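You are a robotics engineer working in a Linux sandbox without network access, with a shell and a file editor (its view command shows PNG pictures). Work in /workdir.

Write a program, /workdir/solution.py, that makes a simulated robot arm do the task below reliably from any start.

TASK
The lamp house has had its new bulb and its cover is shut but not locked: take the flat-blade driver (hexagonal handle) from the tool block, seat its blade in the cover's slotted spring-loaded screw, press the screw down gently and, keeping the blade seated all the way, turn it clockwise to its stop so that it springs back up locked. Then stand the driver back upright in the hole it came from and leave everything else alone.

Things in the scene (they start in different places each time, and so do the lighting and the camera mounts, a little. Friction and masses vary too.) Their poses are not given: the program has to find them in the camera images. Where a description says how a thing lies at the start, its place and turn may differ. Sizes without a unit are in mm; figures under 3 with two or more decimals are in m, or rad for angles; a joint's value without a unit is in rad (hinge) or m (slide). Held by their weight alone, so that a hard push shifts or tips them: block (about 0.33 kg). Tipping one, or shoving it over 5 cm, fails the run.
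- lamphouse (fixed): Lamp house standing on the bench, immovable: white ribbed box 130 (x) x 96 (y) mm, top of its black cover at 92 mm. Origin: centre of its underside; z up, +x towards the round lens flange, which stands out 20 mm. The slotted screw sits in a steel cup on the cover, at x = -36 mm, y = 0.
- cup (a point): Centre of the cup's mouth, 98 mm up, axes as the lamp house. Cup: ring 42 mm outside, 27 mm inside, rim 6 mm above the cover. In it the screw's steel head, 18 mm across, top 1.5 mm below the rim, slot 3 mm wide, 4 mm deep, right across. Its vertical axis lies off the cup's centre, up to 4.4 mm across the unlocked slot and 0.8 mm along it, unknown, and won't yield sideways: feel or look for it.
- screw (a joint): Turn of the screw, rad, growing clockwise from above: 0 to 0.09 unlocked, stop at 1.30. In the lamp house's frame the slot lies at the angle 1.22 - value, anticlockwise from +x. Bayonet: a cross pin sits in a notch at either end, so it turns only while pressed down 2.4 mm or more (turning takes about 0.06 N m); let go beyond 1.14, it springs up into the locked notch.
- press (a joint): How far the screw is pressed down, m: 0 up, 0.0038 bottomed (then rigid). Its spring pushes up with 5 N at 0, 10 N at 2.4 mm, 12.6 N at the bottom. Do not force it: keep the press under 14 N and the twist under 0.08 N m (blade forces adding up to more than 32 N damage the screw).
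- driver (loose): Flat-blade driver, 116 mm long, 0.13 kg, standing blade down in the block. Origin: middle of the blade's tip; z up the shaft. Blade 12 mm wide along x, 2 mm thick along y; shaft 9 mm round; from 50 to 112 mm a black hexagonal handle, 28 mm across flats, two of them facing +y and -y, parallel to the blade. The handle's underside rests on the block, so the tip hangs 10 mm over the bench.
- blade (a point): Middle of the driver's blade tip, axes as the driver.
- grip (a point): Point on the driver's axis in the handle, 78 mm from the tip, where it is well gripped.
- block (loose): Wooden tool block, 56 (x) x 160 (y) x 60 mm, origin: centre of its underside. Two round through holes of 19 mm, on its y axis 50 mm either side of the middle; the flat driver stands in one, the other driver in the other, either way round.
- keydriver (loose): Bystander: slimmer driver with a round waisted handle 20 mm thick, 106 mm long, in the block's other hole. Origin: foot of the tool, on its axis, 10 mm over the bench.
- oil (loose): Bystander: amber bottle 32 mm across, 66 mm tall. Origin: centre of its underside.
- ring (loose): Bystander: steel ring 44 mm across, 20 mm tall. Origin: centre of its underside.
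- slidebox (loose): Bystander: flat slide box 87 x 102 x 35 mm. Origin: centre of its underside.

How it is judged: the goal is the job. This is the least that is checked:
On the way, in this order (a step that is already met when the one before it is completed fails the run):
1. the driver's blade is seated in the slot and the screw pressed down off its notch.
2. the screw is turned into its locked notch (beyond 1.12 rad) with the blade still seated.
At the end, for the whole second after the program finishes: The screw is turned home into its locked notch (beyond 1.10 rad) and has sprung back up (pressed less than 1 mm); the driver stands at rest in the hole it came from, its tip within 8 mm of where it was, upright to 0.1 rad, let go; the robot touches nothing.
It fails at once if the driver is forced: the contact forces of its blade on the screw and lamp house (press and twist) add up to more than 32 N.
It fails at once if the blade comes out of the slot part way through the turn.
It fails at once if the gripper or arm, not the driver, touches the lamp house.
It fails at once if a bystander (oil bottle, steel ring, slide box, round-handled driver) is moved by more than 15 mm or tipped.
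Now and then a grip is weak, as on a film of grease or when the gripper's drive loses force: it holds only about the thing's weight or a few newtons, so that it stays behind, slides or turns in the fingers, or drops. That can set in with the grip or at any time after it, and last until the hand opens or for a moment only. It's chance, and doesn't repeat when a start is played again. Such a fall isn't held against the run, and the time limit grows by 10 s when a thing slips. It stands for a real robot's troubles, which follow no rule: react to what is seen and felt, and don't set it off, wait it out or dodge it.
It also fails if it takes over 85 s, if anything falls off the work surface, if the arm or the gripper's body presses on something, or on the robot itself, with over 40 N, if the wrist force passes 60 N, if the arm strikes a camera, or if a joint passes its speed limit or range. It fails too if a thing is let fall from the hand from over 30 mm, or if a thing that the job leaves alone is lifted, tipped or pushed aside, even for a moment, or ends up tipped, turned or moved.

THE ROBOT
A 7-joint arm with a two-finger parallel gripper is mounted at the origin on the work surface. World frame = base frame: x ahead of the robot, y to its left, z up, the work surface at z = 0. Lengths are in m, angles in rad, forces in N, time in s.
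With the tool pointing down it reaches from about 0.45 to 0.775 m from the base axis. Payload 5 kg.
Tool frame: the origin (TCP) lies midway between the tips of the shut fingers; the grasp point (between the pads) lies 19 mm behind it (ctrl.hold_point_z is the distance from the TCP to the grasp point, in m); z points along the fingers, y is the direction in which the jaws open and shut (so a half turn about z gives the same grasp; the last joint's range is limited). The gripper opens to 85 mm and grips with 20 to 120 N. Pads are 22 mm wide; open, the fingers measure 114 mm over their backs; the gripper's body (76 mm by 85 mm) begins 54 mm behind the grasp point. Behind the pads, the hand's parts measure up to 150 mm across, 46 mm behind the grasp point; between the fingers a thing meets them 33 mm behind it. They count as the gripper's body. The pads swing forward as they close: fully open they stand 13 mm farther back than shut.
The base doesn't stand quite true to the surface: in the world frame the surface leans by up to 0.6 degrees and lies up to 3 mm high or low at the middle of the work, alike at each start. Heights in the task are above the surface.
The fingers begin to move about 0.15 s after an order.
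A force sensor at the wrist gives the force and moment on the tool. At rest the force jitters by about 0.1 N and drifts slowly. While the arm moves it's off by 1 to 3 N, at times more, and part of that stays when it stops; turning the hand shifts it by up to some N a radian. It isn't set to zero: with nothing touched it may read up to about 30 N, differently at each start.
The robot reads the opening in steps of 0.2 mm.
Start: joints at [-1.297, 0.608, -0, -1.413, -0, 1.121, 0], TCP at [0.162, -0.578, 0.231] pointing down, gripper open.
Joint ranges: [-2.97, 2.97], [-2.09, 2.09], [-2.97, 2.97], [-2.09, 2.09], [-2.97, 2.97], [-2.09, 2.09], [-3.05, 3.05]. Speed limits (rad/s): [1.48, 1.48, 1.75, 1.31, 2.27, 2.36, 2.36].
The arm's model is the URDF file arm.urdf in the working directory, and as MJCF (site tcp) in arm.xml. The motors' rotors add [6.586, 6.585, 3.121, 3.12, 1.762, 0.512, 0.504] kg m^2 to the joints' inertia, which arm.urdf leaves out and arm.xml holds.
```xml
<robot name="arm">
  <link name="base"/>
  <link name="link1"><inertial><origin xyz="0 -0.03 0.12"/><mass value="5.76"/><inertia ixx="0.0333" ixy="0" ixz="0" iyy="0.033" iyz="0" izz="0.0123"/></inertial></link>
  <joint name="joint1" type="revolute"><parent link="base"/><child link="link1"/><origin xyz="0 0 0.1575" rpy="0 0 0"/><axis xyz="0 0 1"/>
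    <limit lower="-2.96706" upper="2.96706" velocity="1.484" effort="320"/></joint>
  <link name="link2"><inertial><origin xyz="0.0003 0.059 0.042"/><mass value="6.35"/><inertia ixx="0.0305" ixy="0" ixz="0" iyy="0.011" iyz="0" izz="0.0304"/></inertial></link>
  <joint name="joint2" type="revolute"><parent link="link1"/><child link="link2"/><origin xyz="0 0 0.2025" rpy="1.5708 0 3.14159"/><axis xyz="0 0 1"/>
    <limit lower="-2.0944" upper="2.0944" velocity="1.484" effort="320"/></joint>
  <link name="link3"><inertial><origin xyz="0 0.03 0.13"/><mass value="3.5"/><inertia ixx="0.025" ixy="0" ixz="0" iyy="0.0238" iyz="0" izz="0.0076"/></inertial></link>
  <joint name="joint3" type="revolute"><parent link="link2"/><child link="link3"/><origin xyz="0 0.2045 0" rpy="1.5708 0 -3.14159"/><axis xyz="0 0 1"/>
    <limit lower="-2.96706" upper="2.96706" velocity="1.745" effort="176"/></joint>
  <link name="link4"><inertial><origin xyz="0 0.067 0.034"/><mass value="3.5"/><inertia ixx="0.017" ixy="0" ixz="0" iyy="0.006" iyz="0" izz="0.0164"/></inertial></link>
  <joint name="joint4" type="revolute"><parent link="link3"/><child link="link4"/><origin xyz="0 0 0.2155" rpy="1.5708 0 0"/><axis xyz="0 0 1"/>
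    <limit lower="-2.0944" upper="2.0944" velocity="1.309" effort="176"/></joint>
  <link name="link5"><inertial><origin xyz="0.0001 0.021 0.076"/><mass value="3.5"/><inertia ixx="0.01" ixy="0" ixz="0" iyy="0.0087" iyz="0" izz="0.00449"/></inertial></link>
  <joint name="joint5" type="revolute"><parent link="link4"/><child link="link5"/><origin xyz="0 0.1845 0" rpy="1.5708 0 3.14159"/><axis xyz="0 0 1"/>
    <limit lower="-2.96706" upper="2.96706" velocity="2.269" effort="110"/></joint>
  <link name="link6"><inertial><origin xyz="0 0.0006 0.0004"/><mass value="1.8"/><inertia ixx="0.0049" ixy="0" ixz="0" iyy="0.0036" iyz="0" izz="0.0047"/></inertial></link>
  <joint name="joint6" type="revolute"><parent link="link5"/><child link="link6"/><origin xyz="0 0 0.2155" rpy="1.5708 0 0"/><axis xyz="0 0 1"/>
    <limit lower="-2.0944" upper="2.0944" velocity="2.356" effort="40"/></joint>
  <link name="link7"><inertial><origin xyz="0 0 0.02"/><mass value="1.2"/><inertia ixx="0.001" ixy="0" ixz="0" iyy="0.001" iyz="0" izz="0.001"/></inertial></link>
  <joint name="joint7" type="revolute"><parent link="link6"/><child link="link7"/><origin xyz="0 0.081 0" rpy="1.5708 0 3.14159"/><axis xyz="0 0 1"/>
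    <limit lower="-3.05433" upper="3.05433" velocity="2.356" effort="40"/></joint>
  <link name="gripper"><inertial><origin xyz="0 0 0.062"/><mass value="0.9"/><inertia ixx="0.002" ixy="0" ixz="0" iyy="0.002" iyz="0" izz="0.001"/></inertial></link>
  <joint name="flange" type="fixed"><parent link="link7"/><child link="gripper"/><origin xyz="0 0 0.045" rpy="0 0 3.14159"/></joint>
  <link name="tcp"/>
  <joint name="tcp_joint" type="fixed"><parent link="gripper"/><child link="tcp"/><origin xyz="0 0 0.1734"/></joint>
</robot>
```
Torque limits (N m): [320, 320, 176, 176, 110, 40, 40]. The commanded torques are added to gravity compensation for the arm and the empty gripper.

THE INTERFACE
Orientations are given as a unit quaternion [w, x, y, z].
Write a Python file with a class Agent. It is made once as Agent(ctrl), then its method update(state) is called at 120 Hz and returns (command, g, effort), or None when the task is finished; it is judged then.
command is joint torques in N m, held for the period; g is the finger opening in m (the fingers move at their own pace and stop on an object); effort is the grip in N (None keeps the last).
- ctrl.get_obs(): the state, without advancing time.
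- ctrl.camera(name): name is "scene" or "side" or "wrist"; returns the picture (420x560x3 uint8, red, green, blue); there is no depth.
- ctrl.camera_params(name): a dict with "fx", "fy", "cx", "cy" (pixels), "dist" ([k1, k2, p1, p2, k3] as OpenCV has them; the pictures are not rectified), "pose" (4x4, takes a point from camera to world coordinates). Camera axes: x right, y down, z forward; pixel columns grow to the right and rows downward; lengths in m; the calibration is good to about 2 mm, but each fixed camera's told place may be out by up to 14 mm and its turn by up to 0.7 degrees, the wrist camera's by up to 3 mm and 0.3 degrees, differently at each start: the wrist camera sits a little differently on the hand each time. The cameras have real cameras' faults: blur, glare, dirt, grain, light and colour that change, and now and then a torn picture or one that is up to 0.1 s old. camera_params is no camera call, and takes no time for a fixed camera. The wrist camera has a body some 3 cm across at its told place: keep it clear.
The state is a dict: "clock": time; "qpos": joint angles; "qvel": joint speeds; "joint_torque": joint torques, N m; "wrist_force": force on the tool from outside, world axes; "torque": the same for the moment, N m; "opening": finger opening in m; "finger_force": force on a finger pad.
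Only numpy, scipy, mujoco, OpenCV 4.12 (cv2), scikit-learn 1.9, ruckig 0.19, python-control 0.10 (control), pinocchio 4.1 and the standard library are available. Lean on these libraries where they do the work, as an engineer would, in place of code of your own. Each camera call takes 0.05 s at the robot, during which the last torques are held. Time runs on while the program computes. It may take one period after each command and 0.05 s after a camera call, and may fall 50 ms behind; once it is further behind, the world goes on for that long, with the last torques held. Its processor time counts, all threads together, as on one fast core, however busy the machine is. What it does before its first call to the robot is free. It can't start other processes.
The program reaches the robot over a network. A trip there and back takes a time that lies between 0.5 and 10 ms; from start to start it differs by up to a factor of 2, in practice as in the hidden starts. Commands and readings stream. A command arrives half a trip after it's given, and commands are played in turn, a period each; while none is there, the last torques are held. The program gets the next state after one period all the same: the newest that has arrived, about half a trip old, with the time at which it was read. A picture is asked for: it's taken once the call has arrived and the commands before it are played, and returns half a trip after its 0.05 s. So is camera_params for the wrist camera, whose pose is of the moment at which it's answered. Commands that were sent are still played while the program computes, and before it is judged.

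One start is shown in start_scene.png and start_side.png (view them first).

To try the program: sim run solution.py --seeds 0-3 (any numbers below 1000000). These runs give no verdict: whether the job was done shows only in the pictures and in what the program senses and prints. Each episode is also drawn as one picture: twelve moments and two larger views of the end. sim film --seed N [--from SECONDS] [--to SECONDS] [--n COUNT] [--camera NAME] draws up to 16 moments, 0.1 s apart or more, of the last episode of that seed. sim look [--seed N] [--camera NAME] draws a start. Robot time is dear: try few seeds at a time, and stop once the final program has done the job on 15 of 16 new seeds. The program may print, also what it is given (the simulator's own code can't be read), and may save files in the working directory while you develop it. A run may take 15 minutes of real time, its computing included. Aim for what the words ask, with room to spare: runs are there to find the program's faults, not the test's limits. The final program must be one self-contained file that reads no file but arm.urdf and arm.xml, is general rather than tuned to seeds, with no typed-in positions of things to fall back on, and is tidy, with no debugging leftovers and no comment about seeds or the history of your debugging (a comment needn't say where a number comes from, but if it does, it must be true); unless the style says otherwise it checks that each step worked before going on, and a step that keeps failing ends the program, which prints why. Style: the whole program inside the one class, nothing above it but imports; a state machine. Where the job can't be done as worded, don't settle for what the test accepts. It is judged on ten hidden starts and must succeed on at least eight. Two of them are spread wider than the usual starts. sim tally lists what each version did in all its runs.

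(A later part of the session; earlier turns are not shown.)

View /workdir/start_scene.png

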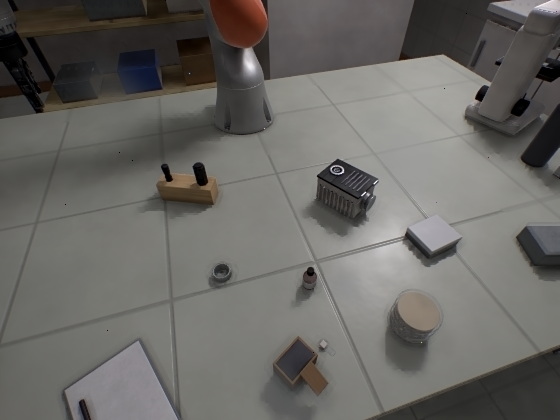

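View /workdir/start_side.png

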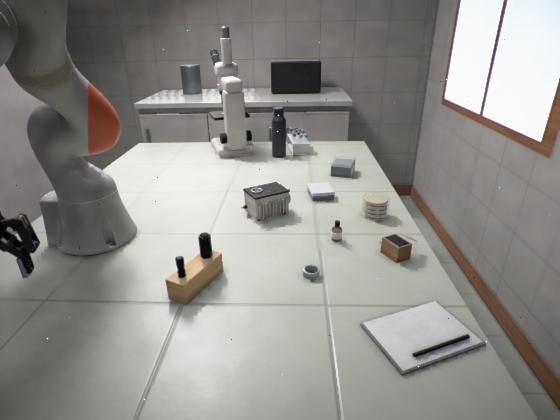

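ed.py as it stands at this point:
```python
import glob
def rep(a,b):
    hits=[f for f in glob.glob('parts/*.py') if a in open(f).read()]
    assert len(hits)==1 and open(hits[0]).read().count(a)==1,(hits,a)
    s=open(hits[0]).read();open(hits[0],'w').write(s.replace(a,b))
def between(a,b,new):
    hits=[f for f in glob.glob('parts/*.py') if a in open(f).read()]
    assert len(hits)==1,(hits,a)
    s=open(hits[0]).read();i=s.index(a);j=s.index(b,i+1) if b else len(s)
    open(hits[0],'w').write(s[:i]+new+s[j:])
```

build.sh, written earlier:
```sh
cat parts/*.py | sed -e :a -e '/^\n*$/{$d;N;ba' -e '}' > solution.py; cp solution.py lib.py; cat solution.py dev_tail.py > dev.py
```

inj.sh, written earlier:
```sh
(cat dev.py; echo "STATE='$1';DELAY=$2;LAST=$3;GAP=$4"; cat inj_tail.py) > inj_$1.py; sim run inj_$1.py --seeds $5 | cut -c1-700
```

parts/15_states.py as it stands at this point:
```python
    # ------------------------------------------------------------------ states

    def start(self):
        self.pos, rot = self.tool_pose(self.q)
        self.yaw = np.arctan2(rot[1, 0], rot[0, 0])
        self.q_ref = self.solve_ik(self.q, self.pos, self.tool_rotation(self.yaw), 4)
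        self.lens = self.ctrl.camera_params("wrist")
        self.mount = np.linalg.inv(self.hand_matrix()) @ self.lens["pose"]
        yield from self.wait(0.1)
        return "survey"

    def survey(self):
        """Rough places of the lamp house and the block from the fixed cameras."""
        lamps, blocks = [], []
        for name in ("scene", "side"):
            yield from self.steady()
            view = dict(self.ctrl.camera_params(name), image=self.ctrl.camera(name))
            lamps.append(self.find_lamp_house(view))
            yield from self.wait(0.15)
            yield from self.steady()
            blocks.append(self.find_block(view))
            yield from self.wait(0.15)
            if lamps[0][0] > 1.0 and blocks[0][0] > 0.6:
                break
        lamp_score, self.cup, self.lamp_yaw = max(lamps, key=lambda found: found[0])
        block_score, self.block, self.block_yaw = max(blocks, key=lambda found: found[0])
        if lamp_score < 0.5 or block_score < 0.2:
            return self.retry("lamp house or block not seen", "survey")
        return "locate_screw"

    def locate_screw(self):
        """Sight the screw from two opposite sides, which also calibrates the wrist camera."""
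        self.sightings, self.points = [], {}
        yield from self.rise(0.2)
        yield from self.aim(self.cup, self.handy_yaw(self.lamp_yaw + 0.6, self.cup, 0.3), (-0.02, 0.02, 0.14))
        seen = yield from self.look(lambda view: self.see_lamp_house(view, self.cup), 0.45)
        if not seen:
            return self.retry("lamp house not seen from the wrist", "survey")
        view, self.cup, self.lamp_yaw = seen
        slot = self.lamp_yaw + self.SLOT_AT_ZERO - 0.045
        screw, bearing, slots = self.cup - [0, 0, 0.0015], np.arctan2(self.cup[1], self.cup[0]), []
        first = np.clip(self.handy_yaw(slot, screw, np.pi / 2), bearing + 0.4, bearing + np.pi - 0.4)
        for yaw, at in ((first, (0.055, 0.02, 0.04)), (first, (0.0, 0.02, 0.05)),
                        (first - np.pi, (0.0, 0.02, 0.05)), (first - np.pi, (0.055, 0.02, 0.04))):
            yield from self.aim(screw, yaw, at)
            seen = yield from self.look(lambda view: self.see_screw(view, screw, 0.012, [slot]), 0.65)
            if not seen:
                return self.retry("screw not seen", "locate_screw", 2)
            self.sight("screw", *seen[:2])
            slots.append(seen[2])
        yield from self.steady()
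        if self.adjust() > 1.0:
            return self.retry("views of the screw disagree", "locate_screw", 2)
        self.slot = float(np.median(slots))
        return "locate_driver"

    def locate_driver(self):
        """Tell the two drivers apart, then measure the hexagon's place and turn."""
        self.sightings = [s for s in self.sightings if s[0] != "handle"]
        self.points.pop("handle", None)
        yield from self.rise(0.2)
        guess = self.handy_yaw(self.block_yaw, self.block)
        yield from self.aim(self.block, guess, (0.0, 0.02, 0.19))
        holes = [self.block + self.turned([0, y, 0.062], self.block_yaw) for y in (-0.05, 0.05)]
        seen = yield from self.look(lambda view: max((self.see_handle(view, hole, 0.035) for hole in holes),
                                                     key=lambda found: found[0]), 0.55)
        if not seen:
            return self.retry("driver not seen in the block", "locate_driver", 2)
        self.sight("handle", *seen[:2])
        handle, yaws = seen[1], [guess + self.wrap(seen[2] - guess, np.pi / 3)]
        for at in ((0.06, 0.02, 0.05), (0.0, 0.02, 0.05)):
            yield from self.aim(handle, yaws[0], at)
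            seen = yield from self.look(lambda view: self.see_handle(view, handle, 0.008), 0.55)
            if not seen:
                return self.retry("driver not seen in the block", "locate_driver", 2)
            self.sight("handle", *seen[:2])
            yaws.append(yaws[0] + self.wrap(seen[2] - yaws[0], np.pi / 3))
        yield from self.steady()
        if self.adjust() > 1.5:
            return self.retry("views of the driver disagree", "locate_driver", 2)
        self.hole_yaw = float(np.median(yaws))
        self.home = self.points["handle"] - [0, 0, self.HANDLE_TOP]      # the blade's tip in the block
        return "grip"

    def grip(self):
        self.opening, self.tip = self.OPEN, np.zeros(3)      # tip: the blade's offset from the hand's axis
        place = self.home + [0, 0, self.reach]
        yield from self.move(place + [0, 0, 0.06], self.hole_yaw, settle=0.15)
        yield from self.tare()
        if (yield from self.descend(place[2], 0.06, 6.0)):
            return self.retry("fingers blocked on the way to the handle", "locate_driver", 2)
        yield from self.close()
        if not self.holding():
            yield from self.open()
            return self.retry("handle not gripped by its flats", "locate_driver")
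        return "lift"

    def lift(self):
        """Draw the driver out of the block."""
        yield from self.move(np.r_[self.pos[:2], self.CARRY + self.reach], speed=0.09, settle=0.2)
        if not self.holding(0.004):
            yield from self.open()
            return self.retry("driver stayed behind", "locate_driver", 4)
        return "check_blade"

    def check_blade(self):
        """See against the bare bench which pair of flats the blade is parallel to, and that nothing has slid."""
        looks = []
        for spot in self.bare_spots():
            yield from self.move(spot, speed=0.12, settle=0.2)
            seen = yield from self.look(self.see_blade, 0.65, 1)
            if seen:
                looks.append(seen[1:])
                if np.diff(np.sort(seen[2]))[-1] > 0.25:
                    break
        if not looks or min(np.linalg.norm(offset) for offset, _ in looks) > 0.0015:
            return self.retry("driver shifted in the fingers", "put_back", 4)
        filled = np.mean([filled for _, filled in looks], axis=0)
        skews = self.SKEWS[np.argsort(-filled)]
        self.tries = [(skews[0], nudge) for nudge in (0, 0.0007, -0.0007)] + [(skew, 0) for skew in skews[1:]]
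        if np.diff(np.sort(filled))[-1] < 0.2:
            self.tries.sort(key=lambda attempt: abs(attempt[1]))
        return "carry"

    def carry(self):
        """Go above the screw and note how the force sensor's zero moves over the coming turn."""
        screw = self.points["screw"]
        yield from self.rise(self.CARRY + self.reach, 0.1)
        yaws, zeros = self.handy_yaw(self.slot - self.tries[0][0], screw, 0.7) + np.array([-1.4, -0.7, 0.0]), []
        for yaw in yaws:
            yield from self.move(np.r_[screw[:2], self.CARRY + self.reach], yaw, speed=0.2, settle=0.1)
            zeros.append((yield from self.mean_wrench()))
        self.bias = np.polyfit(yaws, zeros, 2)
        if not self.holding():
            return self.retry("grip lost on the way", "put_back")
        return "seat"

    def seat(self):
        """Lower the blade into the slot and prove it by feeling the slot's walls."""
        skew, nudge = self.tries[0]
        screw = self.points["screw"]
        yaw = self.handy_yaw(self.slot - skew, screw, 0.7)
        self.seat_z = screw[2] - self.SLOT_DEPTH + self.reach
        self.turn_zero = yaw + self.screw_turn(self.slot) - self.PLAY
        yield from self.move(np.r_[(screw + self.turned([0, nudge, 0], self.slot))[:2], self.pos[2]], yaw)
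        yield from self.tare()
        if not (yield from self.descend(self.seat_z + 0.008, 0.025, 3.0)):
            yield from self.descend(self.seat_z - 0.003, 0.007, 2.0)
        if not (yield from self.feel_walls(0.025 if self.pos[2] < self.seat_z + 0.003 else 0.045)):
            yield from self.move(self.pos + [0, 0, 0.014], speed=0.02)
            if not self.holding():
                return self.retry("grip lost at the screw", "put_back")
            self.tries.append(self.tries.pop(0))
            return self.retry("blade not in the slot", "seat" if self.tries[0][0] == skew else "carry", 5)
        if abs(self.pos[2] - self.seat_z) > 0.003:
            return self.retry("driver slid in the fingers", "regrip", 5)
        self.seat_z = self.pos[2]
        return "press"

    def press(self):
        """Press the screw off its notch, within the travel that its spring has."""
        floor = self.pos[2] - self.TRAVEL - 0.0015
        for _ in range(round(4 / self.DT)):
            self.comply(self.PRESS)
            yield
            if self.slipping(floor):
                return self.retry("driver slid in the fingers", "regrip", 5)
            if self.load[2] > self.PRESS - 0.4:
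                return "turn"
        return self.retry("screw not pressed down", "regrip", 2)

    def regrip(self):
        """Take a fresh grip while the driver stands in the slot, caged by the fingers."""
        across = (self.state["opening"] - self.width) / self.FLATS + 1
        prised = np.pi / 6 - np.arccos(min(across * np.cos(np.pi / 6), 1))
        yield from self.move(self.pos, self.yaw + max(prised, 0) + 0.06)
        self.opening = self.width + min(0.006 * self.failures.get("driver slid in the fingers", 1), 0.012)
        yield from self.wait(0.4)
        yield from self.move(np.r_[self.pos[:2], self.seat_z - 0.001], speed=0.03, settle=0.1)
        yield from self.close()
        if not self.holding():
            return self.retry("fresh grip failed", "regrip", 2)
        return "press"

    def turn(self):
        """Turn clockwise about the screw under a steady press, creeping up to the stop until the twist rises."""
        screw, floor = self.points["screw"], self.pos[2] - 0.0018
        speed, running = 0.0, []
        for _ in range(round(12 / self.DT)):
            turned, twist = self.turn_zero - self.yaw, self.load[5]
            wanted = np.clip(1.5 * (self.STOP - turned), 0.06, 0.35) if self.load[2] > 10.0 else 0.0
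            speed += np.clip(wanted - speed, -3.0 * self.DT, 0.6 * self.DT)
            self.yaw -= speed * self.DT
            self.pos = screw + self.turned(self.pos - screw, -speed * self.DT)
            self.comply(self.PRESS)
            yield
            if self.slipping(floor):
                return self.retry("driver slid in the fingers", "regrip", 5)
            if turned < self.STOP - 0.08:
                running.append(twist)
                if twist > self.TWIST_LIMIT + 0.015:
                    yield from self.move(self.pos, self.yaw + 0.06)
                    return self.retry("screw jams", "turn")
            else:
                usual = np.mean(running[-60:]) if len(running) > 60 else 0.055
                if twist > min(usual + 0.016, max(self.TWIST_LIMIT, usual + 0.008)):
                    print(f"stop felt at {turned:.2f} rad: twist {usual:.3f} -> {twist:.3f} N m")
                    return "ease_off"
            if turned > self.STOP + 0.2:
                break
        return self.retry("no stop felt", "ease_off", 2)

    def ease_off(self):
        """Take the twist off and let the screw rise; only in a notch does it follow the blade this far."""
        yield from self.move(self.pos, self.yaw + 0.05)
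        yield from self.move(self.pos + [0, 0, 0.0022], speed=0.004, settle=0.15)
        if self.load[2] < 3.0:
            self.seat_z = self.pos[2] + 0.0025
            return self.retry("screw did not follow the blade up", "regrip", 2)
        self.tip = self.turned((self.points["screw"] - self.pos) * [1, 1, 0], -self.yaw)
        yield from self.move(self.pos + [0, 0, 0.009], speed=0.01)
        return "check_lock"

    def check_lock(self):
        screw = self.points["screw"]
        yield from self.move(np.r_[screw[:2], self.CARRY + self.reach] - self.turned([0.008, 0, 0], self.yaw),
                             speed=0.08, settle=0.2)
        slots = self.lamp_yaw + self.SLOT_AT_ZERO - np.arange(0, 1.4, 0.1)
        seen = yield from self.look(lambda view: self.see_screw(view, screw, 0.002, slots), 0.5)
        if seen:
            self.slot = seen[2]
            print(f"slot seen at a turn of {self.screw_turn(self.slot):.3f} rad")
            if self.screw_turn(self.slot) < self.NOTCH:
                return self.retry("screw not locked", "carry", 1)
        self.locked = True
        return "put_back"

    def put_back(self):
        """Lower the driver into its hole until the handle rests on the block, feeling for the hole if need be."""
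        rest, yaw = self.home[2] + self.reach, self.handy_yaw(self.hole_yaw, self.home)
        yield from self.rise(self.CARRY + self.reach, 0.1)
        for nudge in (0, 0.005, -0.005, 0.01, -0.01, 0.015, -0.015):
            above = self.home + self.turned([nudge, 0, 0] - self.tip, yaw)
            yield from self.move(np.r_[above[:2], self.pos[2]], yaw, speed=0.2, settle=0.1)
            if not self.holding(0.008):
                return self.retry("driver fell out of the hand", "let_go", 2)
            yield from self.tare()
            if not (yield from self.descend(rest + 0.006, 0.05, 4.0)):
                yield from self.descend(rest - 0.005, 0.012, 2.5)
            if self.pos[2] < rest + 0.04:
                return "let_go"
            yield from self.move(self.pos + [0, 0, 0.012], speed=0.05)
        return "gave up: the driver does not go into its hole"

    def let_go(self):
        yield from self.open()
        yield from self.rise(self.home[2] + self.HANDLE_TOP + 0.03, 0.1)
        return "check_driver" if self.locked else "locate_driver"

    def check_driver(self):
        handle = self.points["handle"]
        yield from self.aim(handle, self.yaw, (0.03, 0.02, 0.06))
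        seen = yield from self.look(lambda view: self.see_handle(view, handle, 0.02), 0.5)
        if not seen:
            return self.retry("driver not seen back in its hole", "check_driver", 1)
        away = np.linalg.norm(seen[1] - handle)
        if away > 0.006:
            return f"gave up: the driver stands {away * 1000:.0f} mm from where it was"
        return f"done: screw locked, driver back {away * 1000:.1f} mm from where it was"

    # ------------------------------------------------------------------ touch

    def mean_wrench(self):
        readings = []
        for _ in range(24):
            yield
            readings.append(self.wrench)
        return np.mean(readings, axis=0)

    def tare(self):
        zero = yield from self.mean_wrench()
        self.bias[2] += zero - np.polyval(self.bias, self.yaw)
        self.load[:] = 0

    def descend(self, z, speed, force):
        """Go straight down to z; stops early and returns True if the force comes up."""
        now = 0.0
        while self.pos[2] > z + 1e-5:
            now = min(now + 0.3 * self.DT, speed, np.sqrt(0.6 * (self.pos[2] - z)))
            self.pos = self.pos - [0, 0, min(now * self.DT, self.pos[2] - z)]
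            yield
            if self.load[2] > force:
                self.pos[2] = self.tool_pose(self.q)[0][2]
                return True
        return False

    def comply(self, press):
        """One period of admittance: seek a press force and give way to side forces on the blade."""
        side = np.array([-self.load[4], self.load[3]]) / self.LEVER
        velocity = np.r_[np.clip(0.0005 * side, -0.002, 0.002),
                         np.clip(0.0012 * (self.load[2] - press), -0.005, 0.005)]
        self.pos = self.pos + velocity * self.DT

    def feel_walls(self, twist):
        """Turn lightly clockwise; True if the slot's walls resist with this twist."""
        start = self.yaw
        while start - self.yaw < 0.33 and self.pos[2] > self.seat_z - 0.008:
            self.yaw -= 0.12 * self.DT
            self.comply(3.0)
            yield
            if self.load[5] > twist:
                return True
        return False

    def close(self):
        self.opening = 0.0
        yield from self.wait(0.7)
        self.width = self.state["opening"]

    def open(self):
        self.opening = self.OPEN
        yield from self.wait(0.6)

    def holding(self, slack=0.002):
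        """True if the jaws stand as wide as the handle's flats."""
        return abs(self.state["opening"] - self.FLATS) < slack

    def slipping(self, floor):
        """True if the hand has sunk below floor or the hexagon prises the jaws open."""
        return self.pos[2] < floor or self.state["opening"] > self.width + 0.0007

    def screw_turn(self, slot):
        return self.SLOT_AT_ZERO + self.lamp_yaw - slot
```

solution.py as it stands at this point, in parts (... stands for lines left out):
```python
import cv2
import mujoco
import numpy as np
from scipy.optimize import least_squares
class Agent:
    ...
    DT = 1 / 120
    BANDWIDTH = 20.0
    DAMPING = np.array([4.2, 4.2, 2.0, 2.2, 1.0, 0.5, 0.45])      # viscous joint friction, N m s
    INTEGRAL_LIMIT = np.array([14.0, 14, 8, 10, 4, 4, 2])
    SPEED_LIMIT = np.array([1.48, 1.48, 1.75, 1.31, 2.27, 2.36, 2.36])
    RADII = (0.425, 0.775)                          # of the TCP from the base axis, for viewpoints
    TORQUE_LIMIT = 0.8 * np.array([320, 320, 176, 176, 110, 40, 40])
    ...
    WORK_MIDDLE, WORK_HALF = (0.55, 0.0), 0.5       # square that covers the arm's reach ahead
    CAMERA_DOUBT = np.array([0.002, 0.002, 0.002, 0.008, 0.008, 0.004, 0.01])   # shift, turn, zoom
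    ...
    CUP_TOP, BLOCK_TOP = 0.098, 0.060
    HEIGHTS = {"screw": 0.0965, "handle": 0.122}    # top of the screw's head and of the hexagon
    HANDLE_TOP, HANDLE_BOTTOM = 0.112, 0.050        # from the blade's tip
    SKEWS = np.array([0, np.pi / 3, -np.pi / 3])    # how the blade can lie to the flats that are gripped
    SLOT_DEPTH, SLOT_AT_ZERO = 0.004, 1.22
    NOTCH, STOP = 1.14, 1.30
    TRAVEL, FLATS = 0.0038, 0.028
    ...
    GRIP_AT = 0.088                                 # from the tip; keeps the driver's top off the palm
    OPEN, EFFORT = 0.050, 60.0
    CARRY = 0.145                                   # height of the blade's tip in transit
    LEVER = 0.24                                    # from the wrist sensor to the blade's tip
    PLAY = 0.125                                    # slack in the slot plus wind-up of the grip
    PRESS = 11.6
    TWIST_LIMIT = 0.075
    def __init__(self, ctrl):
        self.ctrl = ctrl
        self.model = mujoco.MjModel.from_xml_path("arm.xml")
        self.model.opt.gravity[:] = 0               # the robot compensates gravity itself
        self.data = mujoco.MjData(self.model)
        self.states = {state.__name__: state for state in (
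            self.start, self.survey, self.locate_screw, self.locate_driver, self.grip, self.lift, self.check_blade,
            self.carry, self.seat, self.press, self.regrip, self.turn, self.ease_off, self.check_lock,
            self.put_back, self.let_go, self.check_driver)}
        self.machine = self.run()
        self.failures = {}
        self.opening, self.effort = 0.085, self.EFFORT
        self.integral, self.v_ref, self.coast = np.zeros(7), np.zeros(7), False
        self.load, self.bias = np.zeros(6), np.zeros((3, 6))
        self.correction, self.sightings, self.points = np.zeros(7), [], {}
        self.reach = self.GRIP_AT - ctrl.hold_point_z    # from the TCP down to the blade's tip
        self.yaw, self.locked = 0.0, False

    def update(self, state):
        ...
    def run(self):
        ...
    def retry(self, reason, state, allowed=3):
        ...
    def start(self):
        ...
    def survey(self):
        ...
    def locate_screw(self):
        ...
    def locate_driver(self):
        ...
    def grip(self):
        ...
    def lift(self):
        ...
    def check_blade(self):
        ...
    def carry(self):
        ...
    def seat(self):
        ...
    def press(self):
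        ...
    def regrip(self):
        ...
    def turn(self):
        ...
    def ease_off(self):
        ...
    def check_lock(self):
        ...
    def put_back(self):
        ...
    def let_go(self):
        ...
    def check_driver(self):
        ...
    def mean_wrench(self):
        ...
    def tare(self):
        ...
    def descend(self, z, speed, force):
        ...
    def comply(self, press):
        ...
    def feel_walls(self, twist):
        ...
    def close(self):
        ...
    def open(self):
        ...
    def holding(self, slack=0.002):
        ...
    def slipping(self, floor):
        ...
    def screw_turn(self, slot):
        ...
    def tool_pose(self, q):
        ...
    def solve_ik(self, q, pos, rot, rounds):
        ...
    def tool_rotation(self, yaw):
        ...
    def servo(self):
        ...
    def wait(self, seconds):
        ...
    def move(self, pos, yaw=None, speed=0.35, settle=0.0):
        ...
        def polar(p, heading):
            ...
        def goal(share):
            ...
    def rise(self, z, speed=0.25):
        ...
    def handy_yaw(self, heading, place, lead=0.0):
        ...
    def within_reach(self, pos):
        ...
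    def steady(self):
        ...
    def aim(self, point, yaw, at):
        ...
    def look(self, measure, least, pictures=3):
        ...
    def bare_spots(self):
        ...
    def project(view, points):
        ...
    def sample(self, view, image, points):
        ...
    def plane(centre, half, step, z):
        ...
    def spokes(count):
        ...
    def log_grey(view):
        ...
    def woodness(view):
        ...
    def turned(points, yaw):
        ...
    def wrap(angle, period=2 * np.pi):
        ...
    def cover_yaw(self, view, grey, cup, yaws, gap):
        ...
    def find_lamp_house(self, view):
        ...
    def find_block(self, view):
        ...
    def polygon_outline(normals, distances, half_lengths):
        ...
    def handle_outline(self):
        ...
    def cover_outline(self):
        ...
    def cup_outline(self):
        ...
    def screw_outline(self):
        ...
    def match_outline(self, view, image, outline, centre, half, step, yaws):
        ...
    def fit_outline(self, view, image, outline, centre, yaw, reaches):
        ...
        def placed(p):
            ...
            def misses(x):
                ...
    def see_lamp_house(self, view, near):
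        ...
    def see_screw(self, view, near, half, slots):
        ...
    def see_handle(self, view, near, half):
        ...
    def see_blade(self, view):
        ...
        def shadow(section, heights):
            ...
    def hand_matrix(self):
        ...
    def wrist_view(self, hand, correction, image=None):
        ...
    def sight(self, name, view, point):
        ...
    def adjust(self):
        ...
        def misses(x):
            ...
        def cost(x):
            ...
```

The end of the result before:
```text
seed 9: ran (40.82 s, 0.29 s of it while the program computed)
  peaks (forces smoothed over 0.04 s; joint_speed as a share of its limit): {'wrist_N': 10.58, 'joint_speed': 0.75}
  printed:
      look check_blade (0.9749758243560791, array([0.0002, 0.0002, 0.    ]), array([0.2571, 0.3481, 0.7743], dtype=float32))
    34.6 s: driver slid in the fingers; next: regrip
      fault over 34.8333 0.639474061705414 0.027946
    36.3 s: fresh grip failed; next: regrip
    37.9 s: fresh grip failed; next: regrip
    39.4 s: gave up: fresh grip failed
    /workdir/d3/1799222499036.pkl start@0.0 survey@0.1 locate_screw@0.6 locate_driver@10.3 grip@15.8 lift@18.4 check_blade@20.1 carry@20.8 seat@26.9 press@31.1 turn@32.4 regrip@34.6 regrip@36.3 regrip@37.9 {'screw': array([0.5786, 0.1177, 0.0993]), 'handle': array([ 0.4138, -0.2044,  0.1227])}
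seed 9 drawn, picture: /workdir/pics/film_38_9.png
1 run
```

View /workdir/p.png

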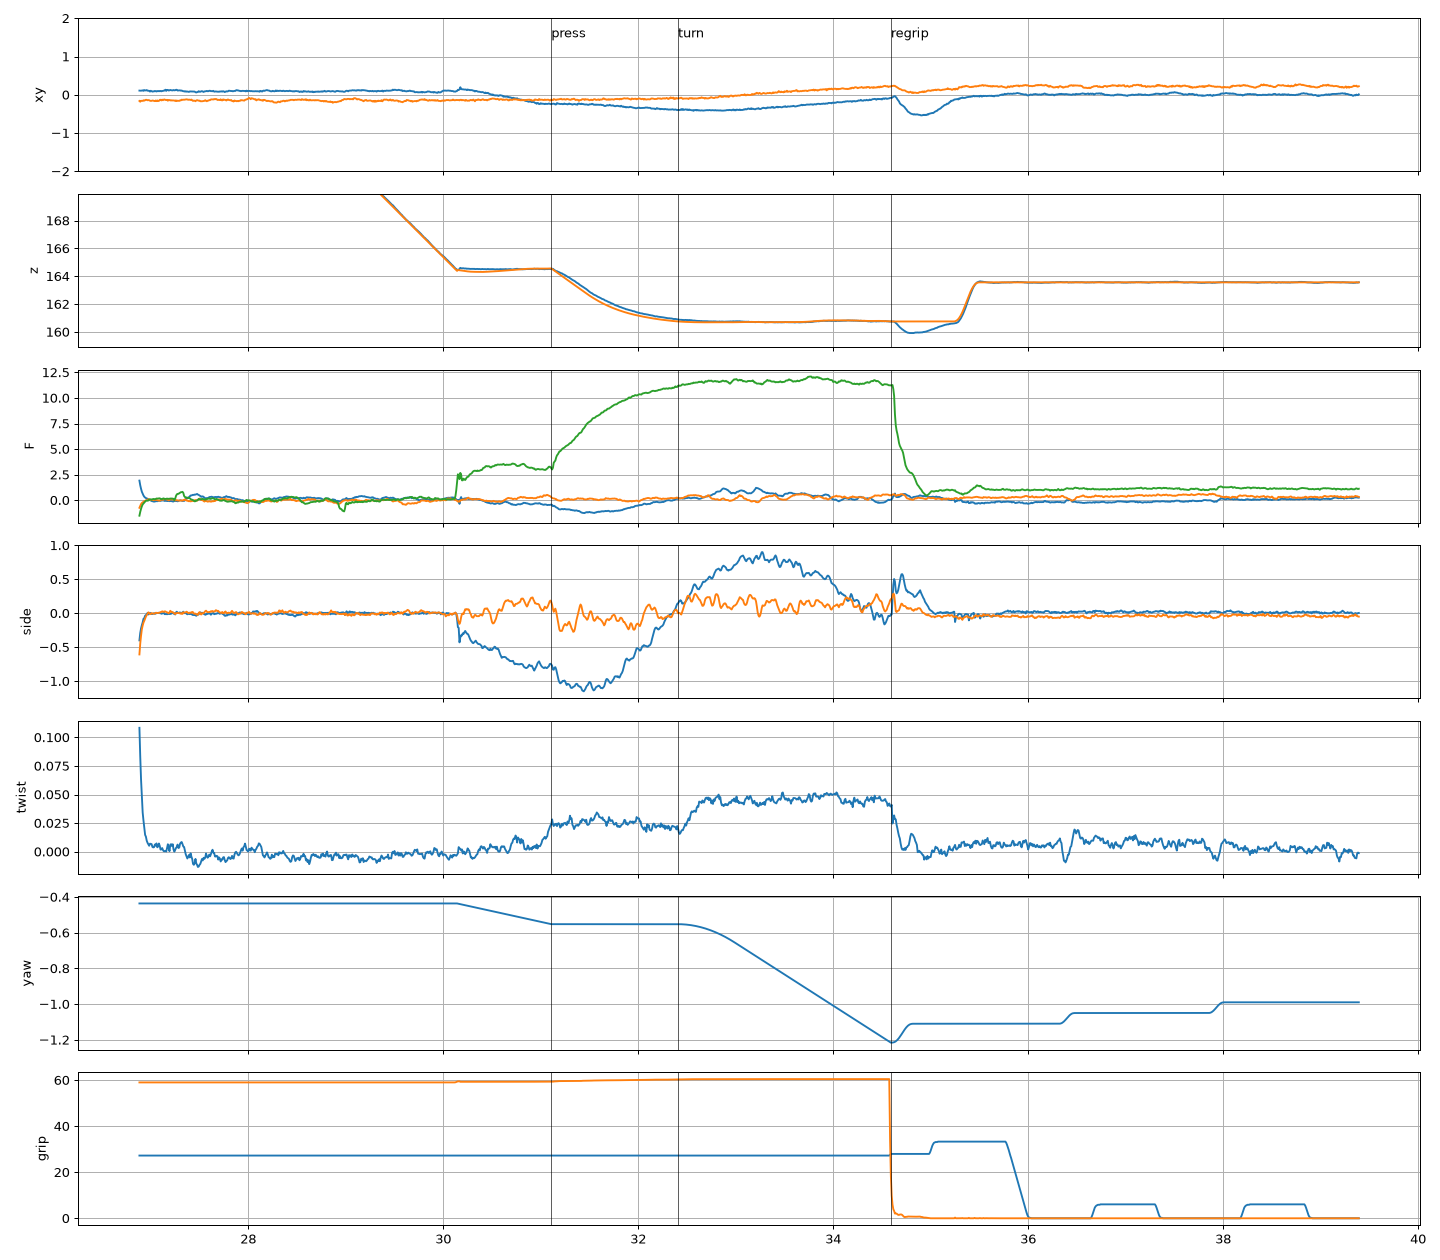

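```bash
cd /workdir; sim film --seed 9 --from 34.6 --to 36.1 --n 12 --camera wrist
```

```text
picture: /workdir/pics/part_0_9.png
```

View /workdir/pics/part_0_9.png

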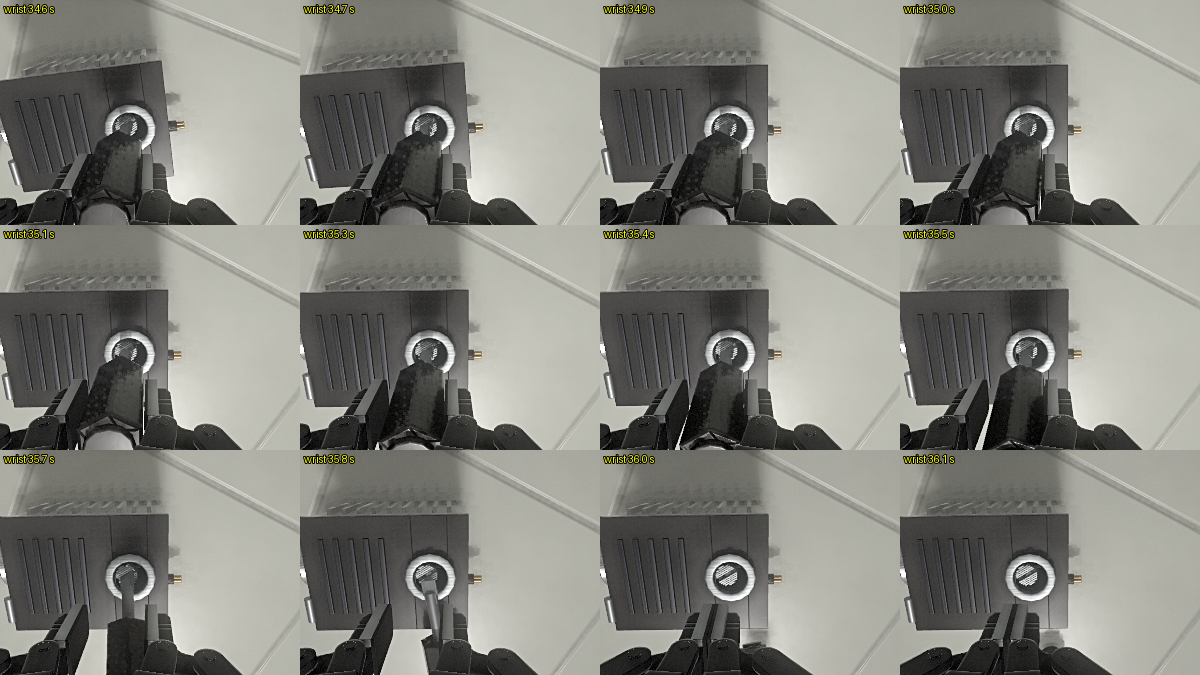

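```bash
cd /workdir; python - <<'E'
from ed import *
between("    def regrip(self)","    def turn(self)",'''    def regrip(self):
        """Unload the screw and take a fresh grip, too quickly for the driver to topple out of the slot."""
        across = (self.state["opening"] - self.width) / self.FLATS + 1
        prised = np.pi / 6 - np.arccos(min(across * np.cos(np.pi / 6), 1))
        yield from self.move(self.pos, self.yaw + max(prised, 0) + 0.06)
        for _ in range(round(2 / self.DT)):
            if self.load[2] < 2.5:
                break
            self.comply(0.0)
            yield
        self.opening = self.FLATS + (0.012 if self.failures.get("driver slid in the fingers", 0) > 1 else 0.007)
        yield from self.wait(0.12)
        yield from self.close()
        if not self.holding():
            return self.retry("driver fell out of the hand", "let_go", 2)
        return "press"

''')
rep('''        if abs(self.pos[2] - self.seat_z) > 0.003:
            return self.retry("driver slid in the fingers", "regrip", 5)
        self.seat_z = self.pos[2]
''','')
rep("            self.seat_z = self.pos[2] + 0.0025\n","")
rep("""        self.tip = self.turned((self.points["screw"] - self.pos) * [1, 1, 0], -self.yaw)
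""","""        blade = self.points["screw"] - [0, 0, self.SLOT_DEPTH + 0.0015] - self.pos
        self.tip, self.reach = self.turned(blade * [1, 1, 0], -self.yaw), -blade[2]
""")
rep("""        self.opening, self.tip = self.OPEN, np.zeros(3)      # tip: the blade's offset from the hand's axis
""","""        self.reach = self.GRIP_AT - self.ctrl.hold_point_z       # from the TCP down to the blade's tip
        self.tip = np.zeros(3)                                  # the tip's offset from the hand's axis
        self.opening = self.OPEN
""")
rep("        self.reach = self.GRIP_AT - ctrl.hold_point_z    # from the TCP down to the blade's tip\n","")
s=open('parts/15_states.py').read()
s=s.replace("self.feel_walls(0.025 if self.pos[2] < self.seat_z + 0.003 else 0.045)","self.feel_walls(0.025 if self.pos[2] < self.seat_z + 0.003 else 0.045, self.seat_z - 0.008)").replace("def feel_walls(self, twist)","def feel_walls(self, twist, floor)").replace("self.pos[2] > self.seat_z - 0.008","self.pos[2] > floor").replace("self.seat_z","bottom")
open('parts/15_states.py','w').write(s)
E
sh build.sh; rm d3/*; (sh inj.sh turn 2.0 99 0.028 9 > o1 &  sh inj.sh press 0.3 99 0.0278 11 > o2 & sh inj.sh lift 0 99 0.028 13 > o3 & sh inj.sh carry 1 0.06 0.0282 14 > o4; wait); cat o1 o2 o3 o4
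```

```text
seed 9: ran (53.61 s, 0.36 s of it while the program computed)
  peaks (forces smoothed over 0.04 s; joint_speed as a share of its limit): {'wrist_N': 10.74, 'joint_speed': 0.75}
  printed:
      look check_blade (0.9749758243560791, array([0.0002, 0.0002, 0.    ]), array([0.2571, 0.3481, 0.7743], dtype=float32))
    34.6 s: driver slid in the fingers; next: regrip
      fault over 34.8333 0.639474061705414 0.027946
    stop felt at 1.31 rad: twist 0.041 -> 0.057 N m
    slot seen at a turn of 1.294 rad
    52.1 s: done: screw locked, driver back 0.4 mm from where it was
    /workdir/d3/1799222603632.pkl start@0.0 survey@0.1 locate_screw@0.6 locate_driver@10.3 grip@15.8 lift@18.4 check_blade@20.1 carry@20.8 seat@26.9 press@31.1 turn@32.4 regrip@34.6 press@35.6 turn@36.3 ease_off@40.0 check_lock@41.9 put_back@42.9 let_go@50.0 check_driver@51.4 {'screw': array([0.5786, 0.1177, 0.0993]), 'handle': array([ 0.4138, -0.2044,  0.1227])}
seed 9 drawn, picture: /workdir/pics/film_42_9.png
1 run
seed 11: ran (50.62 s, 0.34 s of it while the program computed)
  peaks (forces smoothed over 0.04 s; joint_speed as a share of its limit): {'wrist_N': 10.67, 'joint_speed': 0.75}
  printed:
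      look check_blade (0.988586962223053, array([0.0002, 0.0002, 0.    ]), array([0.815 , 0.2388, 0.1736], dtype=float32))
    30.0 s: driver slid in the fingers; next: regrip
      fault over 30.8833 12.52541135836509 0.027767999999999998
    stop felt at 1.32 rad: twist 0.037 -> 0.055 N m
    slot seen at a turn of 1.288 rad
    49.1 s: done: screw locked, driver back 1.1 mm from where it was
    /workdir/d3/1799222603633.pkl start@0.0 survey@0.1 locate_screw@0.6 locate_driver@10.2 grip@15.3 lift@17.8 check_blade@19.5 carry@20.3 seat@24.9 press@29.2 regrip@30.0 press@31.7 turn@32.9 ease_off@38.6 check_lock@40.5 put_back@41.5 let_go@47.0 check_driver@48.4 {'screw': array([0.5007, 0.1669, 0.0987]), 'handle': array([ 0.5477, -0.2632,  0.1209])}
seed 11 drawn, picture: /workdir/pics/film_41_11.png
1 run
seed 13: ran (48.21 s, 0.39 s of it while the program computed)
  peaks (forces smoothed over 0.04 s; joint_speed as a share of its limit): {'wrist_N': 10.34, 'joint_speed': 0.75}
  printed:
      look check_blade (0.9927483201026917, array([0.0002, 0.    , 0.    ]), array([0.869 , 0.2175, 0.1637], dtype=float32))
    28.4 s: driver slid in the fingers; next: regrip
      fault over 28.675 20.48799495853018 0.028124
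    stop felt at 1.28 rad: twist 0.035 -> 0.051 N m
    slot seen at a turn of 1.285 rad
    46.7 s: done: screw locked, driver back 0.7 mm from where it was
    /workdir/d3/1799222603633.pkl start@0.0 survey@0.1 locate_screw@0.6 locate_driver@10.3 grip@15.1 lift@17.6 check_blade@19.3 carry@20.1 seat@24.6 press@28.4 regrip@28.4 press@29.5 turn@30.7 ease_off@35.8 check_lock@37.7 put_back@38.7 let_go@44.6 check_driver@45.9 {'screw': array([0.5735, 0.2019, 0.1   ]), 'handle': array([ 0.5   , -0.2345,  0.1229])}
seed 13 drawn, picture: /workdir/pics/film_40_13.png
1 run
seed 14: ran (48.55 s, 0.33 s of it while the program computed)
  peaks (forces smoothed over 0.04 s; joint_speed as a share of its limit): {'wrist_N': 10.02, 'joint_speed': 0.75}
  printed:
      look check_blade (0.9759988784790039, array([-0.0002,  0.0006,  0.    ]), array([0.2357, 0.3597, 0.8096], dtype=float32))
      fault over 21.0917 58.983315371442586 0.027233999999999998
    stop felt at 1.33 rad: twist 0.037 -> 0.054 N m
    slot seen at a turn of 1.293 rad
    47.1 s: done: screw locked, driver back 0.8 mm from where it was
    /workdir/d3/1799222603631.pkl start@0.0 survey@0.1 locate_screw@0.6 locate_driver@10.2 grip@15.0 lift@17.6 check_blade@19.3 carry@20.0 seat@25.4 press@29.2 turn@30.4 ease_off@35.7 check_lock@37.6 put_back@38.6 let_go@45.0 check_driver@46.3 {'screw': array([0.5766, 0.125 , 0.0991]), 'handle': array([ 0.4964, -0.1847,  0.1226])}
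seed 14 drawn, picture: /workdir/pics/film_39_14.png
1 run
```

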